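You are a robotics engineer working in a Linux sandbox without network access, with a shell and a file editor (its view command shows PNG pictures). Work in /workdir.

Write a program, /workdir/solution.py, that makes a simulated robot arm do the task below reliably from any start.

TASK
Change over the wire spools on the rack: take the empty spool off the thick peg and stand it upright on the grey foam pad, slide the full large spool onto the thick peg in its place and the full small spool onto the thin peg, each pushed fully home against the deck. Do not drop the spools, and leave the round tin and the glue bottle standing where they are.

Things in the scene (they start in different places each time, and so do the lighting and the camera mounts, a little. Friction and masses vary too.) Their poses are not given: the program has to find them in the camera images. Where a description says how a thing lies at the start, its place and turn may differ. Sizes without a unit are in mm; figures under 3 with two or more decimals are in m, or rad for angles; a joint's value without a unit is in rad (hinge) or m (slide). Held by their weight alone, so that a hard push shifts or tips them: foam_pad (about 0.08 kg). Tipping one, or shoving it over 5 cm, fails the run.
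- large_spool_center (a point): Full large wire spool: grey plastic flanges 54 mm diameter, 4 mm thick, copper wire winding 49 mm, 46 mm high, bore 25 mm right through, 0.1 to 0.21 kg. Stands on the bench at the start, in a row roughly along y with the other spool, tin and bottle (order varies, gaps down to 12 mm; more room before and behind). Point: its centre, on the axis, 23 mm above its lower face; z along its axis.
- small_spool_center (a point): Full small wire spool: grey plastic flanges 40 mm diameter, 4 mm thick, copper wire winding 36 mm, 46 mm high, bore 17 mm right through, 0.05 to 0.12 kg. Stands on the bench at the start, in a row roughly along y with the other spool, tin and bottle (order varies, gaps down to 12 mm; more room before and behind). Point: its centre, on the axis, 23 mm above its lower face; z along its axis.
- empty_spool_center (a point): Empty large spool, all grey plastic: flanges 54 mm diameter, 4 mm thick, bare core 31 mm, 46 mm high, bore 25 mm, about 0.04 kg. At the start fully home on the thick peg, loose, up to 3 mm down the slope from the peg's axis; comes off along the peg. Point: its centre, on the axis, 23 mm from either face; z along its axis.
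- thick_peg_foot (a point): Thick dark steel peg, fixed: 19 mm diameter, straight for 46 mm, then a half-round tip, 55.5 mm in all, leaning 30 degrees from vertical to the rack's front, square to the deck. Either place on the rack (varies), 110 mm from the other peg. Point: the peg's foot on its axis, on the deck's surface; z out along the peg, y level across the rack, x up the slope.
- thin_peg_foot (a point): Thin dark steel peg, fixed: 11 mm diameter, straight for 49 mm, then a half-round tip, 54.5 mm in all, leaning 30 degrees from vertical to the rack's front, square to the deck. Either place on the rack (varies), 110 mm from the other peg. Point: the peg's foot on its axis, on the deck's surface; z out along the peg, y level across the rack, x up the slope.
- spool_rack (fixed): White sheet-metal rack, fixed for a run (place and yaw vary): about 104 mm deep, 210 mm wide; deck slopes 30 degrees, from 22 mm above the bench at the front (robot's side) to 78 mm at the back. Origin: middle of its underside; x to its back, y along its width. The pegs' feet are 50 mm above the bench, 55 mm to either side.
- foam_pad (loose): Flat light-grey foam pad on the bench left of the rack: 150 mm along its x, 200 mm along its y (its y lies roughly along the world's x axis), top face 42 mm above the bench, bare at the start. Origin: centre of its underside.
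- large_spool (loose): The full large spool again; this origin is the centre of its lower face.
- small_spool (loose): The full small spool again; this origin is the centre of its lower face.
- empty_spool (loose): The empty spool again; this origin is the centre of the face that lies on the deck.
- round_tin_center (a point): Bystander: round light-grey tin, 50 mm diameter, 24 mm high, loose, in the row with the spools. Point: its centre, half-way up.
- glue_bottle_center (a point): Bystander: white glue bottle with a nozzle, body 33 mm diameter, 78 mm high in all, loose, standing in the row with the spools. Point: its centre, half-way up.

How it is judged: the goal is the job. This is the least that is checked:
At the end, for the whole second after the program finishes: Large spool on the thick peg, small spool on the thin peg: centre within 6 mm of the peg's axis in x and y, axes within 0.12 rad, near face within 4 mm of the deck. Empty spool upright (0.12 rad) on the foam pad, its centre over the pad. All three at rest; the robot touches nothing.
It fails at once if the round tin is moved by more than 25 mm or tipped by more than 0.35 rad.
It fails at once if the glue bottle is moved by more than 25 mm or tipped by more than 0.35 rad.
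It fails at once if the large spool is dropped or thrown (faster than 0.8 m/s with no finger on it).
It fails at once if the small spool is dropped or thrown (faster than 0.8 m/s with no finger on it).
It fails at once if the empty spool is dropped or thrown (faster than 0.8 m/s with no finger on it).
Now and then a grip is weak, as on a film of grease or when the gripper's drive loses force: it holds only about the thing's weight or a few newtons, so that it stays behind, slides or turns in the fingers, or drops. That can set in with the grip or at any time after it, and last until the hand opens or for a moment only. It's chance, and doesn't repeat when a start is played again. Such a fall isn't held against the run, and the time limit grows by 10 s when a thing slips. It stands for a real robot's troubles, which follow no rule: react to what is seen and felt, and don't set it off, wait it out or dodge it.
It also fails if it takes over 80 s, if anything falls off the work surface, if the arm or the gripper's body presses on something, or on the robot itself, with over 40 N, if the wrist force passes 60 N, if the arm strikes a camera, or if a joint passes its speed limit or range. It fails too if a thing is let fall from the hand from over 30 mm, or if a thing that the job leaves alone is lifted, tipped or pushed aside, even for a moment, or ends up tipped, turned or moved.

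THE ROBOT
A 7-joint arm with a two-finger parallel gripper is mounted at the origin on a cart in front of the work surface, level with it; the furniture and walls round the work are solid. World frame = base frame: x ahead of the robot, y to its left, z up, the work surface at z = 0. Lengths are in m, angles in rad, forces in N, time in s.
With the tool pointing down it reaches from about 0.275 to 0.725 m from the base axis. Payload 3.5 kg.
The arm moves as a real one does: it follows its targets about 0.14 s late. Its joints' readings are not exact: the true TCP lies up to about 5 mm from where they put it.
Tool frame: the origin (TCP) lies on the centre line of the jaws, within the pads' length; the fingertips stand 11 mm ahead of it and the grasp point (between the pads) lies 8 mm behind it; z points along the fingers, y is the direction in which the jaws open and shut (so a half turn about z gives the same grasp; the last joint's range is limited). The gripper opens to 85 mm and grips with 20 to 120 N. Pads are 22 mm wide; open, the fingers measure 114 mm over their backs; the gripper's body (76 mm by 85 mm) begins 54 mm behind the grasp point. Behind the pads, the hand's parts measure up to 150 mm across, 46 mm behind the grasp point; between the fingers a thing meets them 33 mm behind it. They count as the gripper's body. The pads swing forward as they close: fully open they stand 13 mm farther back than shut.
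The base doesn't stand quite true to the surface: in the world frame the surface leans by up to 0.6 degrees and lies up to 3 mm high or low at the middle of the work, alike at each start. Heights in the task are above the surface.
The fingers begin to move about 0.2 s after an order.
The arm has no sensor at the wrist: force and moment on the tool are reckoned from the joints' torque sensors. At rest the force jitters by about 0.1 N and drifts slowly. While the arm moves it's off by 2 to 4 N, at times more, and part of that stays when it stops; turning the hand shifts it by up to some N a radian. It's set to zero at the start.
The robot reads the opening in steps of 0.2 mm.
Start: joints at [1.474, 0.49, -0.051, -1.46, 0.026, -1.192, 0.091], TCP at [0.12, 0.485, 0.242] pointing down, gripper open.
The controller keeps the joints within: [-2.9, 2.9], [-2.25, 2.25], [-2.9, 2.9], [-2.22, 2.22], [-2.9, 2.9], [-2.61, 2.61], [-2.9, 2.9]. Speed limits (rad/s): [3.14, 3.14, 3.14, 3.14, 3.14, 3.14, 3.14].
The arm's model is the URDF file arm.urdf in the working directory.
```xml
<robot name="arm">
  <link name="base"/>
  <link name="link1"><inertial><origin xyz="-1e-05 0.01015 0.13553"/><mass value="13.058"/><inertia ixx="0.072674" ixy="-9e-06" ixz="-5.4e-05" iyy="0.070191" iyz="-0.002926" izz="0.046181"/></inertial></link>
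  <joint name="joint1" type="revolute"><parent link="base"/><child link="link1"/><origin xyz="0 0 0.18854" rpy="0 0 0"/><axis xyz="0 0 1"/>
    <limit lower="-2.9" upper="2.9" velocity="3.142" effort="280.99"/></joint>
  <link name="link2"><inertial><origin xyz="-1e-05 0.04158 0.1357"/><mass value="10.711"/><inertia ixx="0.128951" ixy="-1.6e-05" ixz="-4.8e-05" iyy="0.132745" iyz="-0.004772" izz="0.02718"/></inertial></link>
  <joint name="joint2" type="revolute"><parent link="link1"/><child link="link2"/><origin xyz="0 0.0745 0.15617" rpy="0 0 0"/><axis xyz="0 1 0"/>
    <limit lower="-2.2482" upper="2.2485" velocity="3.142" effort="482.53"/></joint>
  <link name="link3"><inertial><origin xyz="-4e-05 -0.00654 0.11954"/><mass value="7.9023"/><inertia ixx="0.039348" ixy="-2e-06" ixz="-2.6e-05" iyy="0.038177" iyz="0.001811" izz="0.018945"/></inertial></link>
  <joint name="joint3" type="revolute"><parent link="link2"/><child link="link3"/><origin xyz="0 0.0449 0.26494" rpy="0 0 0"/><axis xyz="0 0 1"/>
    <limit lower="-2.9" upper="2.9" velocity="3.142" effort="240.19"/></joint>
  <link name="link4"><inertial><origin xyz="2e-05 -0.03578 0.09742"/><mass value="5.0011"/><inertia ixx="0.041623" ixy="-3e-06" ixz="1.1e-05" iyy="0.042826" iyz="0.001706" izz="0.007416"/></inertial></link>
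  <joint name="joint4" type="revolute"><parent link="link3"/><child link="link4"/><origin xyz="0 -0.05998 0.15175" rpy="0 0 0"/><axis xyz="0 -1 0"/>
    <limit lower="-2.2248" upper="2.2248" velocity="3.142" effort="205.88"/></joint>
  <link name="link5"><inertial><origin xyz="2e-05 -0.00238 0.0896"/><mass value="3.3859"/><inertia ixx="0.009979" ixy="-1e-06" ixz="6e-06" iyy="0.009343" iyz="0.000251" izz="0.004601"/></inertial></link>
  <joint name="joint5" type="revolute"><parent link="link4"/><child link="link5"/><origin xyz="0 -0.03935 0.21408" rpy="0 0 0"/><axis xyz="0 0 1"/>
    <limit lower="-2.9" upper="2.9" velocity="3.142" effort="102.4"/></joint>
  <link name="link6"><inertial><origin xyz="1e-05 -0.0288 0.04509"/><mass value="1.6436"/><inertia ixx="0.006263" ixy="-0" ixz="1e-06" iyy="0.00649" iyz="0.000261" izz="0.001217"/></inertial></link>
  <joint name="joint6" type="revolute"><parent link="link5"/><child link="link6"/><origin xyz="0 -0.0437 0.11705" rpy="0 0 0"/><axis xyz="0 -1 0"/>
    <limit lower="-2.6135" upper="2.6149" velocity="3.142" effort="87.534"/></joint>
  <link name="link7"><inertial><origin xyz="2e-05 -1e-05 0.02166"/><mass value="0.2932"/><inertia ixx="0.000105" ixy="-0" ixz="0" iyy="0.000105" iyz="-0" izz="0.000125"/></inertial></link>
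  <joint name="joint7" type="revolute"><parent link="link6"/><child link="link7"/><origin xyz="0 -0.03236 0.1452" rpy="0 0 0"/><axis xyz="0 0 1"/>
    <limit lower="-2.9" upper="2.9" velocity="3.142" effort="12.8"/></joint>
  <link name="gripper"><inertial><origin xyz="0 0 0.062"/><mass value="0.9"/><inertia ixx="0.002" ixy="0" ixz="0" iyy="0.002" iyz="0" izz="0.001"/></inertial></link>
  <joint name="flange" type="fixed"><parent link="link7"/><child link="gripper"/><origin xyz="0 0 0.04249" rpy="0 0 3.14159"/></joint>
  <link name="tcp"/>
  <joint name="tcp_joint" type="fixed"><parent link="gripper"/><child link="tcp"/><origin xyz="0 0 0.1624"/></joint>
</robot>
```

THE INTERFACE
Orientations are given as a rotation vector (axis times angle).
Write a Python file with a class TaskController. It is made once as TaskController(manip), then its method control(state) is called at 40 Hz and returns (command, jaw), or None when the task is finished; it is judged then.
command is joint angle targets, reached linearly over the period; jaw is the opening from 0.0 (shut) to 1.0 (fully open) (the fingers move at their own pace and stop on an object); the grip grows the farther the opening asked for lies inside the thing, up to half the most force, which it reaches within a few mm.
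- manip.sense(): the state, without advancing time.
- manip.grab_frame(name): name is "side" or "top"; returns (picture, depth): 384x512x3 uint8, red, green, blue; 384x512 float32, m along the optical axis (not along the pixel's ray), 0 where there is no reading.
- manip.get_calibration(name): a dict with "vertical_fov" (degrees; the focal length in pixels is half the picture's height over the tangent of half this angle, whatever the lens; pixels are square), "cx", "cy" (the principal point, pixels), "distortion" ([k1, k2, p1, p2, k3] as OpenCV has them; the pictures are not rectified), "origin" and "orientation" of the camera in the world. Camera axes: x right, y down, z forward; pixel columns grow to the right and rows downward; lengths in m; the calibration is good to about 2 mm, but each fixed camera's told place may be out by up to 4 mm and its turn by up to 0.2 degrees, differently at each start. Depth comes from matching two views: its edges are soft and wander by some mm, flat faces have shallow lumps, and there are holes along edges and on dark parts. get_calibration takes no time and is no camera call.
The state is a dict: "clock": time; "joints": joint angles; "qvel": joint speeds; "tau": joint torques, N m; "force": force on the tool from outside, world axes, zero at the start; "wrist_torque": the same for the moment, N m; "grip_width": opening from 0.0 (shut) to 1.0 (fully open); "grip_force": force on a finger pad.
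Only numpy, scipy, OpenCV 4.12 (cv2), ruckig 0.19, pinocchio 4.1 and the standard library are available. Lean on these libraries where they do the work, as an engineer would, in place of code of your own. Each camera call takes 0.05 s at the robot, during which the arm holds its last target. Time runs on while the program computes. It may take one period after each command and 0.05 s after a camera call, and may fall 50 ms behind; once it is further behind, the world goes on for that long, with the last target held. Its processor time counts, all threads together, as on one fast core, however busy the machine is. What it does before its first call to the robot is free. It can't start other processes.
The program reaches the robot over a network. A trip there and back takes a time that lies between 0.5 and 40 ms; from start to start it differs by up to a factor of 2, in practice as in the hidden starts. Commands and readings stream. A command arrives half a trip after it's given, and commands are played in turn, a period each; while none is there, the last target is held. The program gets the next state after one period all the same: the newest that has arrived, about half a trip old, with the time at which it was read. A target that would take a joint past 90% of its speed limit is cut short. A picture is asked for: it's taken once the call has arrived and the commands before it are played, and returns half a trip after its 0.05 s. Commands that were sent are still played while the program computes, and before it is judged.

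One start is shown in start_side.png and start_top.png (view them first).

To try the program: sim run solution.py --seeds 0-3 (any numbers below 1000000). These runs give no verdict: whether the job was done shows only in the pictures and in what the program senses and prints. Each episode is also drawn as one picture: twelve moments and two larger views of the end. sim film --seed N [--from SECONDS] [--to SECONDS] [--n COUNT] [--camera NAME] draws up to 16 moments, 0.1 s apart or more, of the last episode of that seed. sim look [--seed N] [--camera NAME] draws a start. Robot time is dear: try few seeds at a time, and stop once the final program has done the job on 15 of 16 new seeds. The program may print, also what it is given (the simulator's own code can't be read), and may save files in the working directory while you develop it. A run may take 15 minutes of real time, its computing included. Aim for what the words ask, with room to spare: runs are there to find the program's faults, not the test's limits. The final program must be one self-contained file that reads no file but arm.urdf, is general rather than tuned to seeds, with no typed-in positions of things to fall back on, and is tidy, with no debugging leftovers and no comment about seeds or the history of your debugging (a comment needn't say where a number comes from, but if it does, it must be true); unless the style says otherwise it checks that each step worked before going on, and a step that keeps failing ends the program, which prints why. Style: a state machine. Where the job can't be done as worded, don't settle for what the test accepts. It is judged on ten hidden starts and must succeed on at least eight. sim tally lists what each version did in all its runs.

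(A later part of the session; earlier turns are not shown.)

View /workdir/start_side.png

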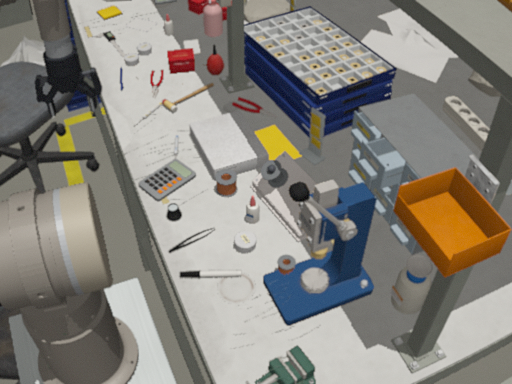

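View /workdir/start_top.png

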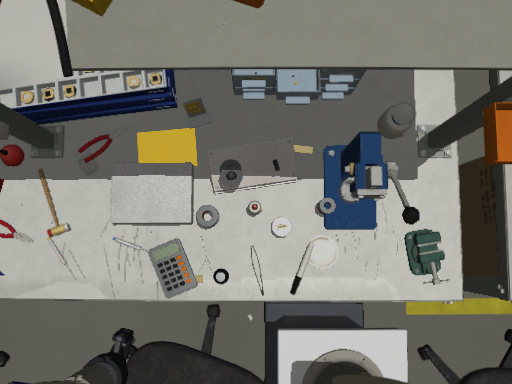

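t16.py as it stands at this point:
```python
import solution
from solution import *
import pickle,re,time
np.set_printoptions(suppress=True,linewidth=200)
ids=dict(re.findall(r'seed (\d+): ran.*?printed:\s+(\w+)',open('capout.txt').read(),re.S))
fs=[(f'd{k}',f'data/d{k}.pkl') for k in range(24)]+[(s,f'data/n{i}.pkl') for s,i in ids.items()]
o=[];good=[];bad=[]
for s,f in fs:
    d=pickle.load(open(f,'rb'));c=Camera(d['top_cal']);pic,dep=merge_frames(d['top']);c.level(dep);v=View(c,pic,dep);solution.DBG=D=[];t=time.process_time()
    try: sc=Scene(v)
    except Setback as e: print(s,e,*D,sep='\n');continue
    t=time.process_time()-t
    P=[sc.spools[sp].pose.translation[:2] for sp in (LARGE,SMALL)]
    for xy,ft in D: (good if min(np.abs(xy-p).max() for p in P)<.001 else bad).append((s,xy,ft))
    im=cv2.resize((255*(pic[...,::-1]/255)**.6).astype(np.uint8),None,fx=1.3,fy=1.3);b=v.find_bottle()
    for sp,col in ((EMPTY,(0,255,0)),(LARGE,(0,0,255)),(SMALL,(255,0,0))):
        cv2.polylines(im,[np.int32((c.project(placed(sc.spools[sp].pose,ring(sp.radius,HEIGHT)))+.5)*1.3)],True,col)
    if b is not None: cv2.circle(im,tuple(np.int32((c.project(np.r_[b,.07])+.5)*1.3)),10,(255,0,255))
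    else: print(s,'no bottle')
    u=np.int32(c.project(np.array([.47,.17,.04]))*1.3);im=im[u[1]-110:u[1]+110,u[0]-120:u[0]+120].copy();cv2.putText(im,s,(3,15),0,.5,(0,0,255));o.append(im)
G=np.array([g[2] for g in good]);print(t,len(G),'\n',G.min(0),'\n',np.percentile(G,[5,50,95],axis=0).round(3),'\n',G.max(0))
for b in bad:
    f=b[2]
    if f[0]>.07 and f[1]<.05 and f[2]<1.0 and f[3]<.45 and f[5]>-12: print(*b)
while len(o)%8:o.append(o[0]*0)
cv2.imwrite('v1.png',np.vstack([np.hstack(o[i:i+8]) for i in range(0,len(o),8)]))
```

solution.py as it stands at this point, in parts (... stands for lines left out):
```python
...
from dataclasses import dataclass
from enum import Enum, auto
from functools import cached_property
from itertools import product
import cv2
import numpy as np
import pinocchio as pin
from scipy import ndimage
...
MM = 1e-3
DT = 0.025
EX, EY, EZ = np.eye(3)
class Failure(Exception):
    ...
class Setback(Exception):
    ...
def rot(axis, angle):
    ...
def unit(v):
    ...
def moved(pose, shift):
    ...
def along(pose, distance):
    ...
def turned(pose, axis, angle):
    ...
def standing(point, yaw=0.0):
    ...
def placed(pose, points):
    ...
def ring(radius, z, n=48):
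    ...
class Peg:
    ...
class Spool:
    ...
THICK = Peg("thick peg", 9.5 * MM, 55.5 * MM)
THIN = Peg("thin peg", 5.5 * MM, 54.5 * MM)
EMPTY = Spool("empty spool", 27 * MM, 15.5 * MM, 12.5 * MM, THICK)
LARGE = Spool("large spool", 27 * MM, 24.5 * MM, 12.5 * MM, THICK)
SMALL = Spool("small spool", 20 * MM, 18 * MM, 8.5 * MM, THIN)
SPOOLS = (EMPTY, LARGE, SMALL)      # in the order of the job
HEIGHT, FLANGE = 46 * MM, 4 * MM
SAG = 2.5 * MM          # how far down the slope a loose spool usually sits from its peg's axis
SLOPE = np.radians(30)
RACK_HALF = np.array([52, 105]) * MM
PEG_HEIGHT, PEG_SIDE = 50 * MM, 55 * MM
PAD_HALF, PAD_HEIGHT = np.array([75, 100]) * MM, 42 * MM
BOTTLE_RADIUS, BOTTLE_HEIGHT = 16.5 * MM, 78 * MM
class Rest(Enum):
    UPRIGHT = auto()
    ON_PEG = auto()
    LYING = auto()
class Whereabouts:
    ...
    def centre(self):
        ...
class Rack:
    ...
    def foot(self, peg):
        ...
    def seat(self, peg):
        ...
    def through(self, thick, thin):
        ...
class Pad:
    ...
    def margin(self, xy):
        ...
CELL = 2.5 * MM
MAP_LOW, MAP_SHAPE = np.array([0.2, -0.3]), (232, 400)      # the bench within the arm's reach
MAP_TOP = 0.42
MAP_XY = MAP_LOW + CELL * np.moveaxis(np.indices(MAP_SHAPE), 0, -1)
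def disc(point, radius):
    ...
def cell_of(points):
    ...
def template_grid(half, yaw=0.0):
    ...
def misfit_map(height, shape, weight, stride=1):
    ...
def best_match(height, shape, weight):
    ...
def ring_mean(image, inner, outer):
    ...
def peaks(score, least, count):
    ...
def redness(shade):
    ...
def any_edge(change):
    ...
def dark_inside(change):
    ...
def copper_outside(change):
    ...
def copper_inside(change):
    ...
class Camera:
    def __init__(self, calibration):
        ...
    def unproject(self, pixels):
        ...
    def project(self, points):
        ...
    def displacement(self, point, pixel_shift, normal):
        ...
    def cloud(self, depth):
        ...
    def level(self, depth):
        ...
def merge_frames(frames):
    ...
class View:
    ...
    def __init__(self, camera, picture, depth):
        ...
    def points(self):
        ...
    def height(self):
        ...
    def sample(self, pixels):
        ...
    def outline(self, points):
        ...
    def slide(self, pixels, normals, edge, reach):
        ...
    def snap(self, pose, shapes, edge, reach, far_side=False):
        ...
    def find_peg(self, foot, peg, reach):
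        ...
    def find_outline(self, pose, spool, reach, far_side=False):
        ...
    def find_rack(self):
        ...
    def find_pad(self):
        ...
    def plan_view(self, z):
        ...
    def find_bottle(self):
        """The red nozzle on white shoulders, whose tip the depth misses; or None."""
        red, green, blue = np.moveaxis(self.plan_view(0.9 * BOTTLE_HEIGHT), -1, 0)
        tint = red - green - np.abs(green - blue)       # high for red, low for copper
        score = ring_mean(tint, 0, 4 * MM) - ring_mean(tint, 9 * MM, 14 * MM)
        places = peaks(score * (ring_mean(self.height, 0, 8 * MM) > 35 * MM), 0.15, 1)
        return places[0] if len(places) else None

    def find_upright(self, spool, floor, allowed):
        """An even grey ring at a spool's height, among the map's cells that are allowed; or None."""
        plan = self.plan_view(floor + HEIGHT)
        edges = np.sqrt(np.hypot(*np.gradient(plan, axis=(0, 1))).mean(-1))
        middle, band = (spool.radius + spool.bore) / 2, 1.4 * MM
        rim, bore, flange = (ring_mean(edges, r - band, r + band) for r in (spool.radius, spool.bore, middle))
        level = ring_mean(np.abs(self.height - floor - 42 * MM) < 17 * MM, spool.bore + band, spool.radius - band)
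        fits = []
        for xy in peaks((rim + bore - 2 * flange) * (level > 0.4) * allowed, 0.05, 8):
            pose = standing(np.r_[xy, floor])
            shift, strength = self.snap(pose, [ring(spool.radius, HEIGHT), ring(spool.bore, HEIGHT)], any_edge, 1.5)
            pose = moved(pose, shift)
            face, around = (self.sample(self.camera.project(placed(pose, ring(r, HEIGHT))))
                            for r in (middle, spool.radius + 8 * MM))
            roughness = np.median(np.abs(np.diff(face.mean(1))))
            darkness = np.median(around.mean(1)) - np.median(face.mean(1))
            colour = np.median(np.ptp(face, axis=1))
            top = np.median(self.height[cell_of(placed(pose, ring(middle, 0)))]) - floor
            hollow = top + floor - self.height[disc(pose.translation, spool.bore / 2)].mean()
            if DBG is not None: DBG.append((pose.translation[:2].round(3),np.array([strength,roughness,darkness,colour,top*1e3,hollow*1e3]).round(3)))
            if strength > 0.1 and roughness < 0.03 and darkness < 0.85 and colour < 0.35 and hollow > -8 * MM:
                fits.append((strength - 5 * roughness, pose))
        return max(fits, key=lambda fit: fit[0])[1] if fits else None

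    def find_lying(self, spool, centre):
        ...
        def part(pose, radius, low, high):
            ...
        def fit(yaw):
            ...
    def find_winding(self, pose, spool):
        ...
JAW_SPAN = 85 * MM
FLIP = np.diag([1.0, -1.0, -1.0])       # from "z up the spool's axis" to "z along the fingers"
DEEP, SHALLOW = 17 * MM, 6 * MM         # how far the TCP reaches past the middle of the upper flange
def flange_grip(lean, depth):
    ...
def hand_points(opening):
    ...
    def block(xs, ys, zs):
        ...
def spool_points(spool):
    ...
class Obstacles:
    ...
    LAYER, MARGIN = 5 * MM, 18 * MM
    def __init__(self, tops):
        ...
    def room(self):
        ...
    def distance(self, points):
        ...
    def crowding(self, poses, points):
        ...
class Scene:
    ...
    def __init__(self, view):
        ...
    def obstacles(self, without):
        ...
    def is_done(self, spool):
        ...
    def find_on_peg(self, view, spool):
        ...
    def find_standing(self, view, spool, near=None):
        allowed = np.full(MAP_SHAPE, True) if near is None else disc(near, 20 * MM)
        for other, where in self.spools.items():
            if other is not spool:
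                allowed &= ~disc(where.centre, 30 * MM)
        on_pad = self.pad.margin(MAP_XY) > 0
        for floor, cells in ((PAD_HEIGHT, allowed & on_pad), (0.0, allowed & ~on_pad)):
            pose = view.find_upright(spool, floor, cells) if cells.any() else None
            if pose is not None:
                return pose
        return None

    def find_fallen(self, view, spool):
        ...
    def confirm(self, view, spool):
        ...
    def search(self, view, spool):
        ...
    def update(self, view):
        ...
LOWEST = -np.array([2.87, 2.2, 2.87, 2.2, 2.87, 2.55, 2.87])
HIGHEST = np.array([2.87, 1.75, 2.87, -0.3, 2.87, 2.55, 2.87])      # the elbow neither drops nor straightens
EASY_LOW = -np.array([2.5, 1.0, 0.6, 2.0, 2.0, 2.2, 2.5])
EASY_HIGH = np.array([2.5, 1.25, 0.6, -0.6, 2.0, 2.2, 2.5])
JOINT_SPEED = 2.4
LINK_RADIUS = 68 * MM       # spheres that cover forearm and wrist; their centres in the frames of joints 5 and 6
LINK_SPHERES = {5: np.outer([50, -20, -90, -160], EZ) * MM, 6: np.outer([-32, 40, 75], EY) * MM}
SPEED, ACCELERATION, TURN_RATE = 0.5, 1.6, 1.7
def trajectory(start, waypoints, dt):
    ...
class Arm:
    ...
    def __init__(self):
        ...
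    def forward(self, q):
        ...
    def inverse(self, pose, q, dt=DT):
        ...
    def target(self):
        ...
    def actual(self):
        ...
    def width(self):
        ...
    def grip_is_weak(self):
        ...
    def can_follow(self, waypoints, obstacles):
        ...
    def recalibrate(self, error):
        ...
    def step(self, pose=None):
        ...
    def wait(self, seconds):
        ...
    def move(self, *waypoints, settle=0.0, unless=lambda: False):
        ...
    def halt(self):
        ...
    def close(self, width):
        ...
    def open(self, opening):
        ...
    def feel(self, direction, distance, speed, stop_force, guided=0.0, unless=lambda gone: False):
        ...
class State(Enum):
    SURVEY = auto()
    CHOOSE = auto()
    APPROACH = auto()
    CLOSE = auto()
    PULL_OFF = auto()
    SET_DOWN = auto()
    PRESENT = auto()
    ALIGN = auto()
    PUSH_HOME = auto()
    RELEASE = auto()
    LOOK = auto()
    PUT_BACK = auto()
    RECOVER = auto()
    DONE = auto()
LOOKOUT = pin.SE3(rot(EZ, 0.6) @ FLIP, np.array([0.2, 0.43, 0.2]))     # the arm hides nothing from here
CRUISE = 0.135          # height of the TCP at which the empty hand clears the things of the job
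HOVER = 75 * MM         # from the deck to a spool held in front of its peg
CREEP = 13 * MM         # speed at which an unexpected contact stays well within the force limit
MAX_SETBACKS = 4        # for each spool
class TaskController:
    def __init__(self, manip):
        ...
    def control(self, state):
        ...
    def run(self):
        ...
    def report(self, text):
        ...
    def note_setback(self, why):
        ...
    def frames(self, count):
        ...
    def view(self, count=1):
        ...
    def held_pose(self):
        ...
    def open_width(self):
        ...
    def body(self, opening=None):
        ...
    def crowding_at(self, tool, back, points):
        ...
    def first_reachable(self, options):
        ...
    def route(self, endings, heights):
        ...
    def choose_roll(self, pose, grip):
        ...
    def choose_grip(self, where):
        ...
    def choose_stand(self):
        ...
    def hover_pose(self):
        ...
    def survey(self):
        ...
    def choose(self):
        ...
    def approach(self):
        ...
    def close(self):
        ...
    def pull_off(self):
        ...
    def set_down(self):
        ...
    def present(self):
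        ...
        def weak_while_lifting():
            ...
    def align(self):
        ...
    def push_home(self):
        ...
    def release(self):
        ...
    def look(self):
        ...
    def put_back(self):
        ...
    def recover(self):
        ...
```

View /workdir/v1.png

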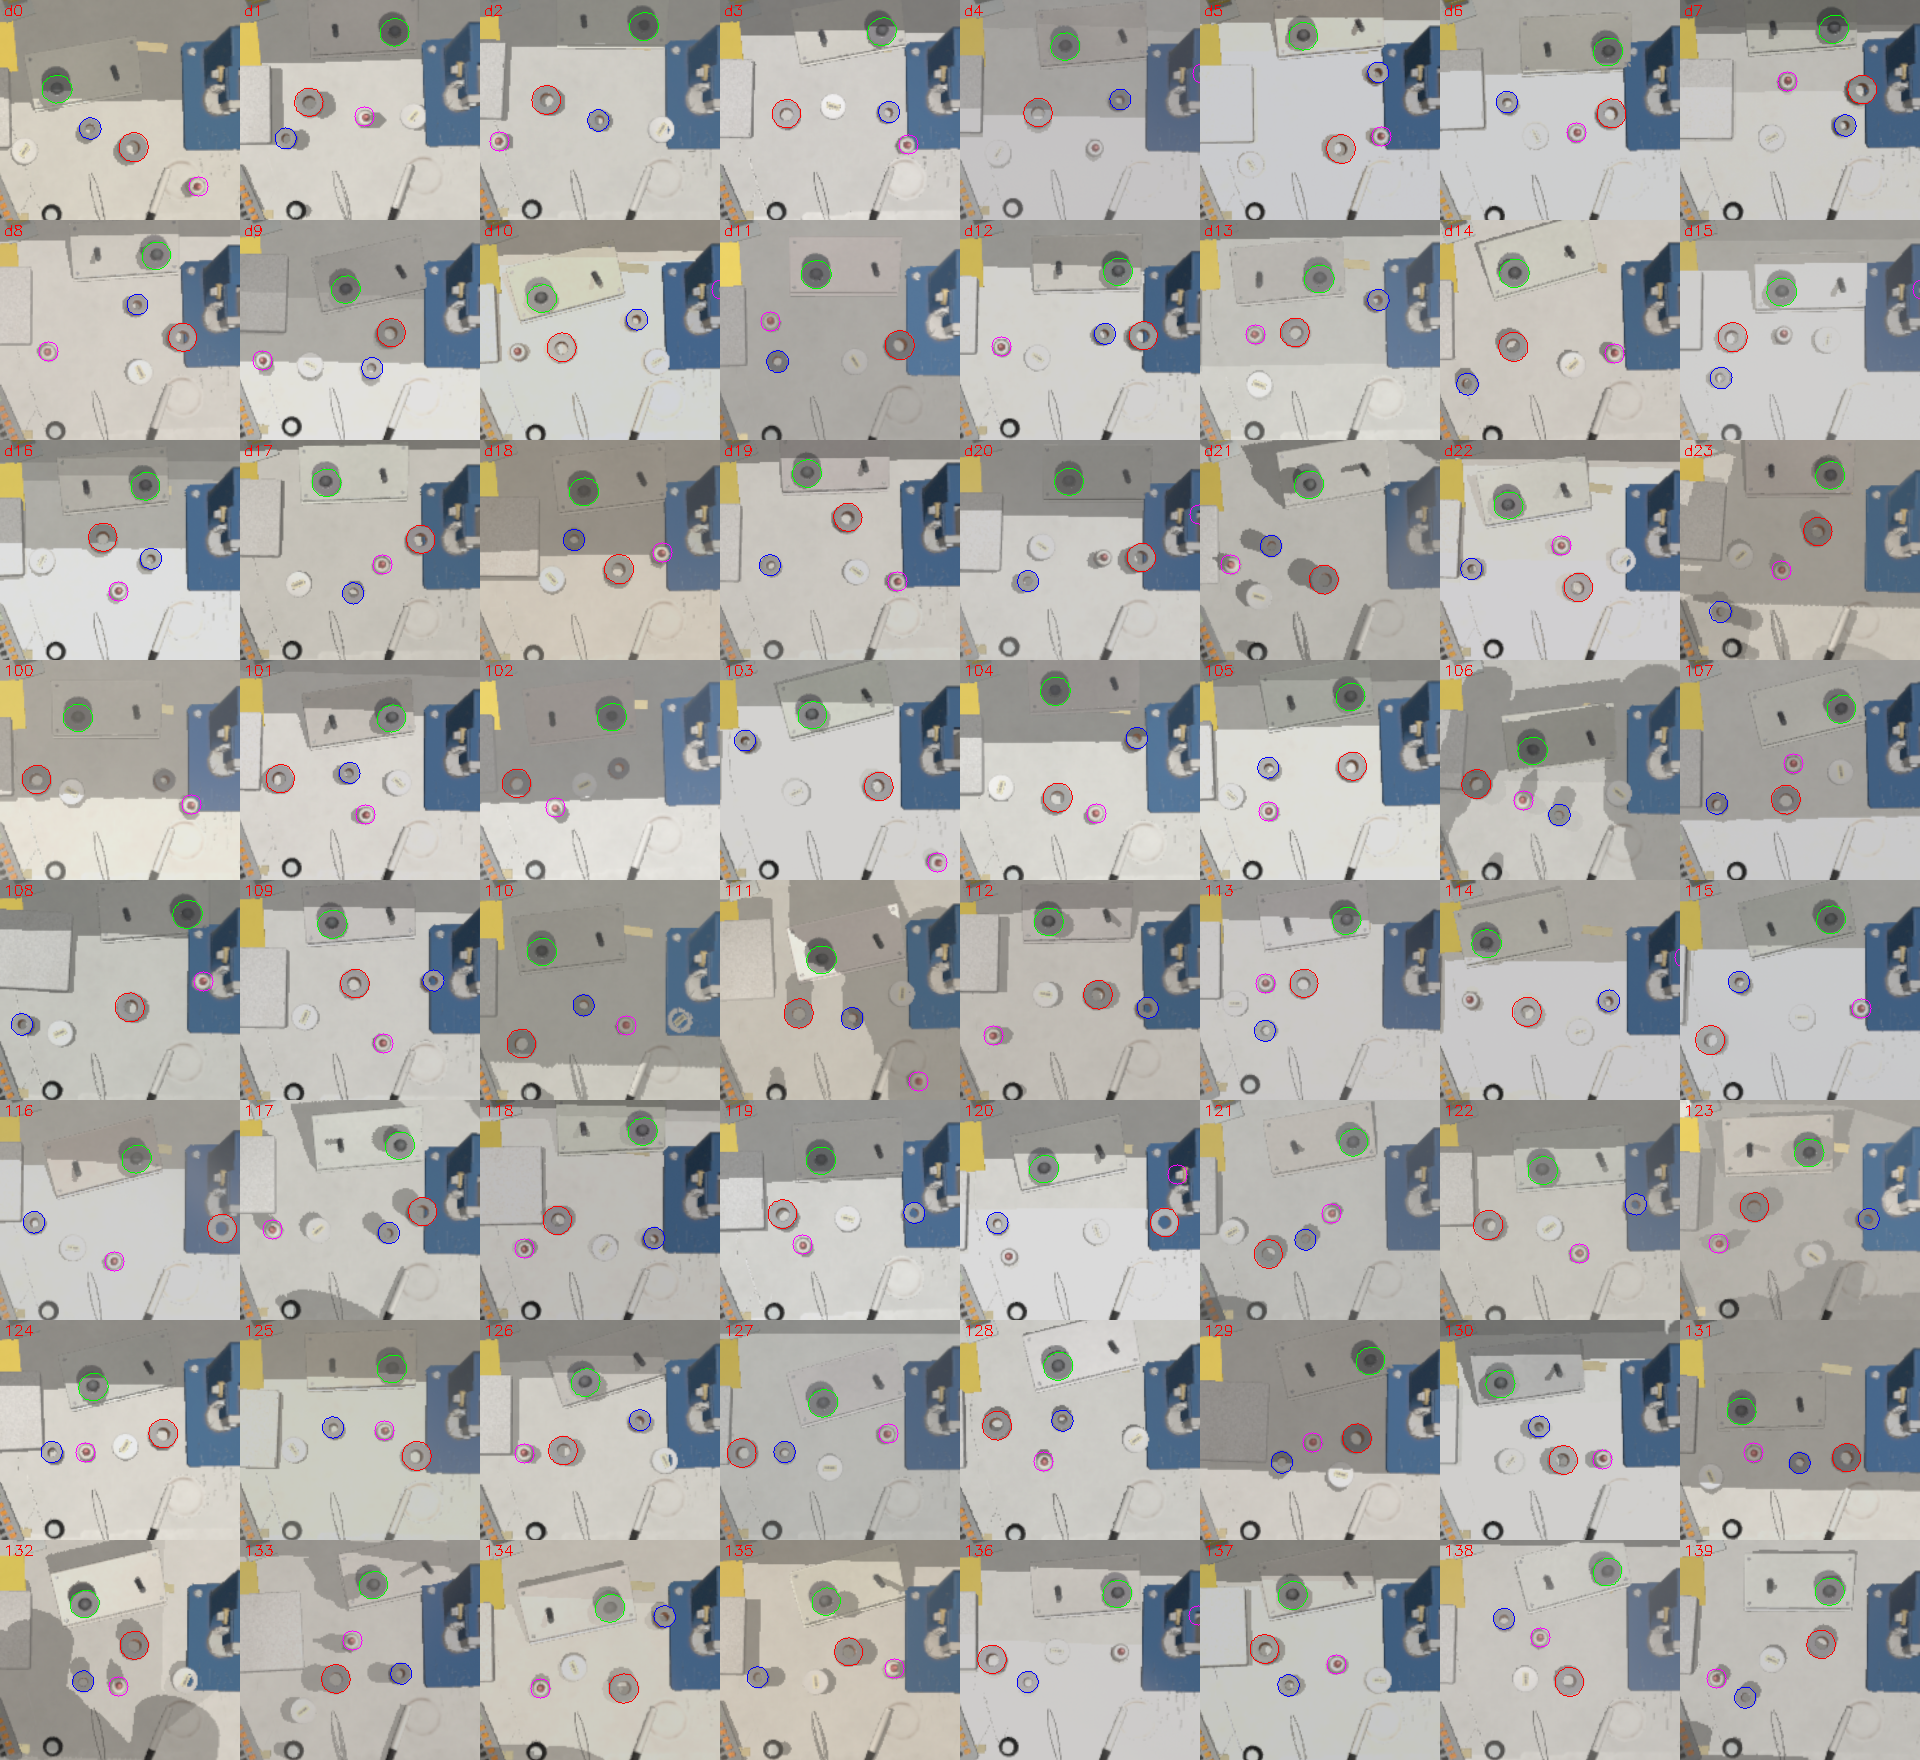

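```bash
cd /workdir; python3 - <<'E'
s=open('solution.py').read()
def rep(a,b):
    global s
    assert s.count(a)==1,(s.count(a),a)
    s=s.replace(a,b)
rep("tint = red - green - np.abs(green - blue)       # high for red, low for copper","tint = np.maximum(red - green - np.abs(green - blue), 0)    # high for red, low for copper")
a=s.index("            roughness = np.median(np.abs");b=s.index("        return max(fits, key=lambda fit: fit[0])[1] if fits else None")
s=s[:a]+'''            roughness = np.mean(np.sort(np.abs(np.diff(face.mean(1))))[:-10])   # a shadow's edge may cross it
            darkness = np.median(around.mean(1)) - np.median(face.mean(1))
            colour = np.median(np.ptp(face, axis=1))
            top = np.median(self.height[cell_of(placed(pose, ring(middle, 0)))])
            hollow = top - self.height[disc(pose.translation, spool.bore / 2)].mean()
            # Blurred depth puts the top of a spool some way below its true height.
            doubts = [(roughness - 0.004) / 0.04, (darkness - 0.6) / 1.5, (colour - 0.13) / 1.5,
                      (abs(top - floor - 37 * MM) - 9 * MM) / 0.1, (4 * MM - hollow) / 0.15]
            score = min(strength, 0.25) - np.maximum(doubts, 0).sum()
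            if DBG is not None: DBG.append((spool.name,pose.translation.round(3),score,np.round(doubts,2)))
            if score > 0.09:
                fits.append((score, pose))
'''+s[b:]
rep('''        on_pad = self.pad.margin(MAP_XY) > 0
''','''        allowed &= np.any(np.abs((MAP_XY - self.rack.centre) @ rot(EZ, self.rack.yaw)[:2, :2]) > RACK_HALF, -1)
        on_pad = self.pad.margin(MAP_XY) > 0
''')
open('solution.py','w').write(s)
s=open('t16.py').read()
s=s.replace("    for xy,ft in D: (good if min(np.abs(xy-p).max() for p in P)<.001 else bad).append((s,xy,ft))","    for n,xy,sc_,db in D: (good if np.abs(xy[:2]-P[n[0]=='s']).max()<.008 else bad).append((round(sc_,3),s,n[0],xy,db))")
a=s.index("G=np.array");b=s.index("while len(o)")
s=s[:a]+"print(t,len(good));good.sort(key=lambda g:g[0]);bad.sort(key=lambda g:-g[0]);print(*good[:6],'--',*bad[:6],sep='\\n');print(B)\n"+s[b:]
s=s.replace("o=[];good","B=[];o=[];good").replace("    else: print(s,'no bottle')","    else: print(s,'no bottle')\n    if b is not None and b[1]<.04: B.append((s,b.round(3)))").replace("print(s,e,*D,sep='\\n')","print(s,e)")
open('t16.py','w').write(s)
E
python3 t16.py
```

```text
111 the small spool is not in view
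1.8069733439999993 126
(np.float32(0.104), 'd2', 's', array([0.451, 0.176, 0.   ]), array([-0.02, -0.1 , -0.08,  0.07,  0.04], dtype=float32))
(np.float32(0.129), '121', 's', array([0.414, 0.202, 0.   ]), array([-0.06, -0.12, -0.07, -0.03, -0.04], dtype=float32))
(np.float32(0.132), '135', 's', array([0.417, 0.328, 0.   ]), array([-0.07, -0.14, -0.01, -0.06, -0.02], dtype=float32))
(np.float32(0.134), 'd15', 's', array([0.384, 0.319, 0.   ]), array([-0.01, -0.25, -0.07, -0.01,  0.03], dtype=float32))
(np.float32(0.141), '123', 'l', array([0.476, 0.258, 0.   ]), array([-0.08, -0.21, -0.07, -0.04, -0.06], dtype=float32))
(np.float32(0.141), '134', 'l', array([0.4  , 0.129, 0.   ]), array([-0.05, -0.14, -0.05, -0.09, -0.14], dtype=float32))
--
(np.float32(0.128), '102', 's', array([ 0.426, -0.162,  0.   ]), array([-0.04,  0.08, -0.07,  0.03, -0.  ], dtype=float32))
(np.float32(0.057), '121', 'l', array([ 0.588, -0.128,  0.   ]), array([-0.06, -0.6 , -0.06, -0.01, -0.1 ], dtype=float32))
(np.float32(0.052), '127', 's', array([ 0.413, -0.173,  0.   ]), array([ 0.05, -0.21, -0.06, -0.06,  0.02], dtype=float32))
(np.float32(0.04), 'd21', 's', array([0.388, 0.293, 0.   ]), array([-0.04, -0.48, -0.05,  0.03,  0.03], dtype=float32))
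(np.float32(0.026), '100', 's', array([ 0.431, -0.179,  0.   ]), array([-0.04,  0.1 , -0.03,  0.07, -0.08], dtype=float32))
(np.float32(0.023), '103', 'l', array([ 0.569, -0.1  ,  0.   ]), array([ 0.05, -0.52, -0.05, -0.04,  0.02], dtype=float32))
[('d0', array([0.328, 0.035])), ('103', array([ 0.298, -0.008])), ('108', array([0.49 , 0.023]))]
```

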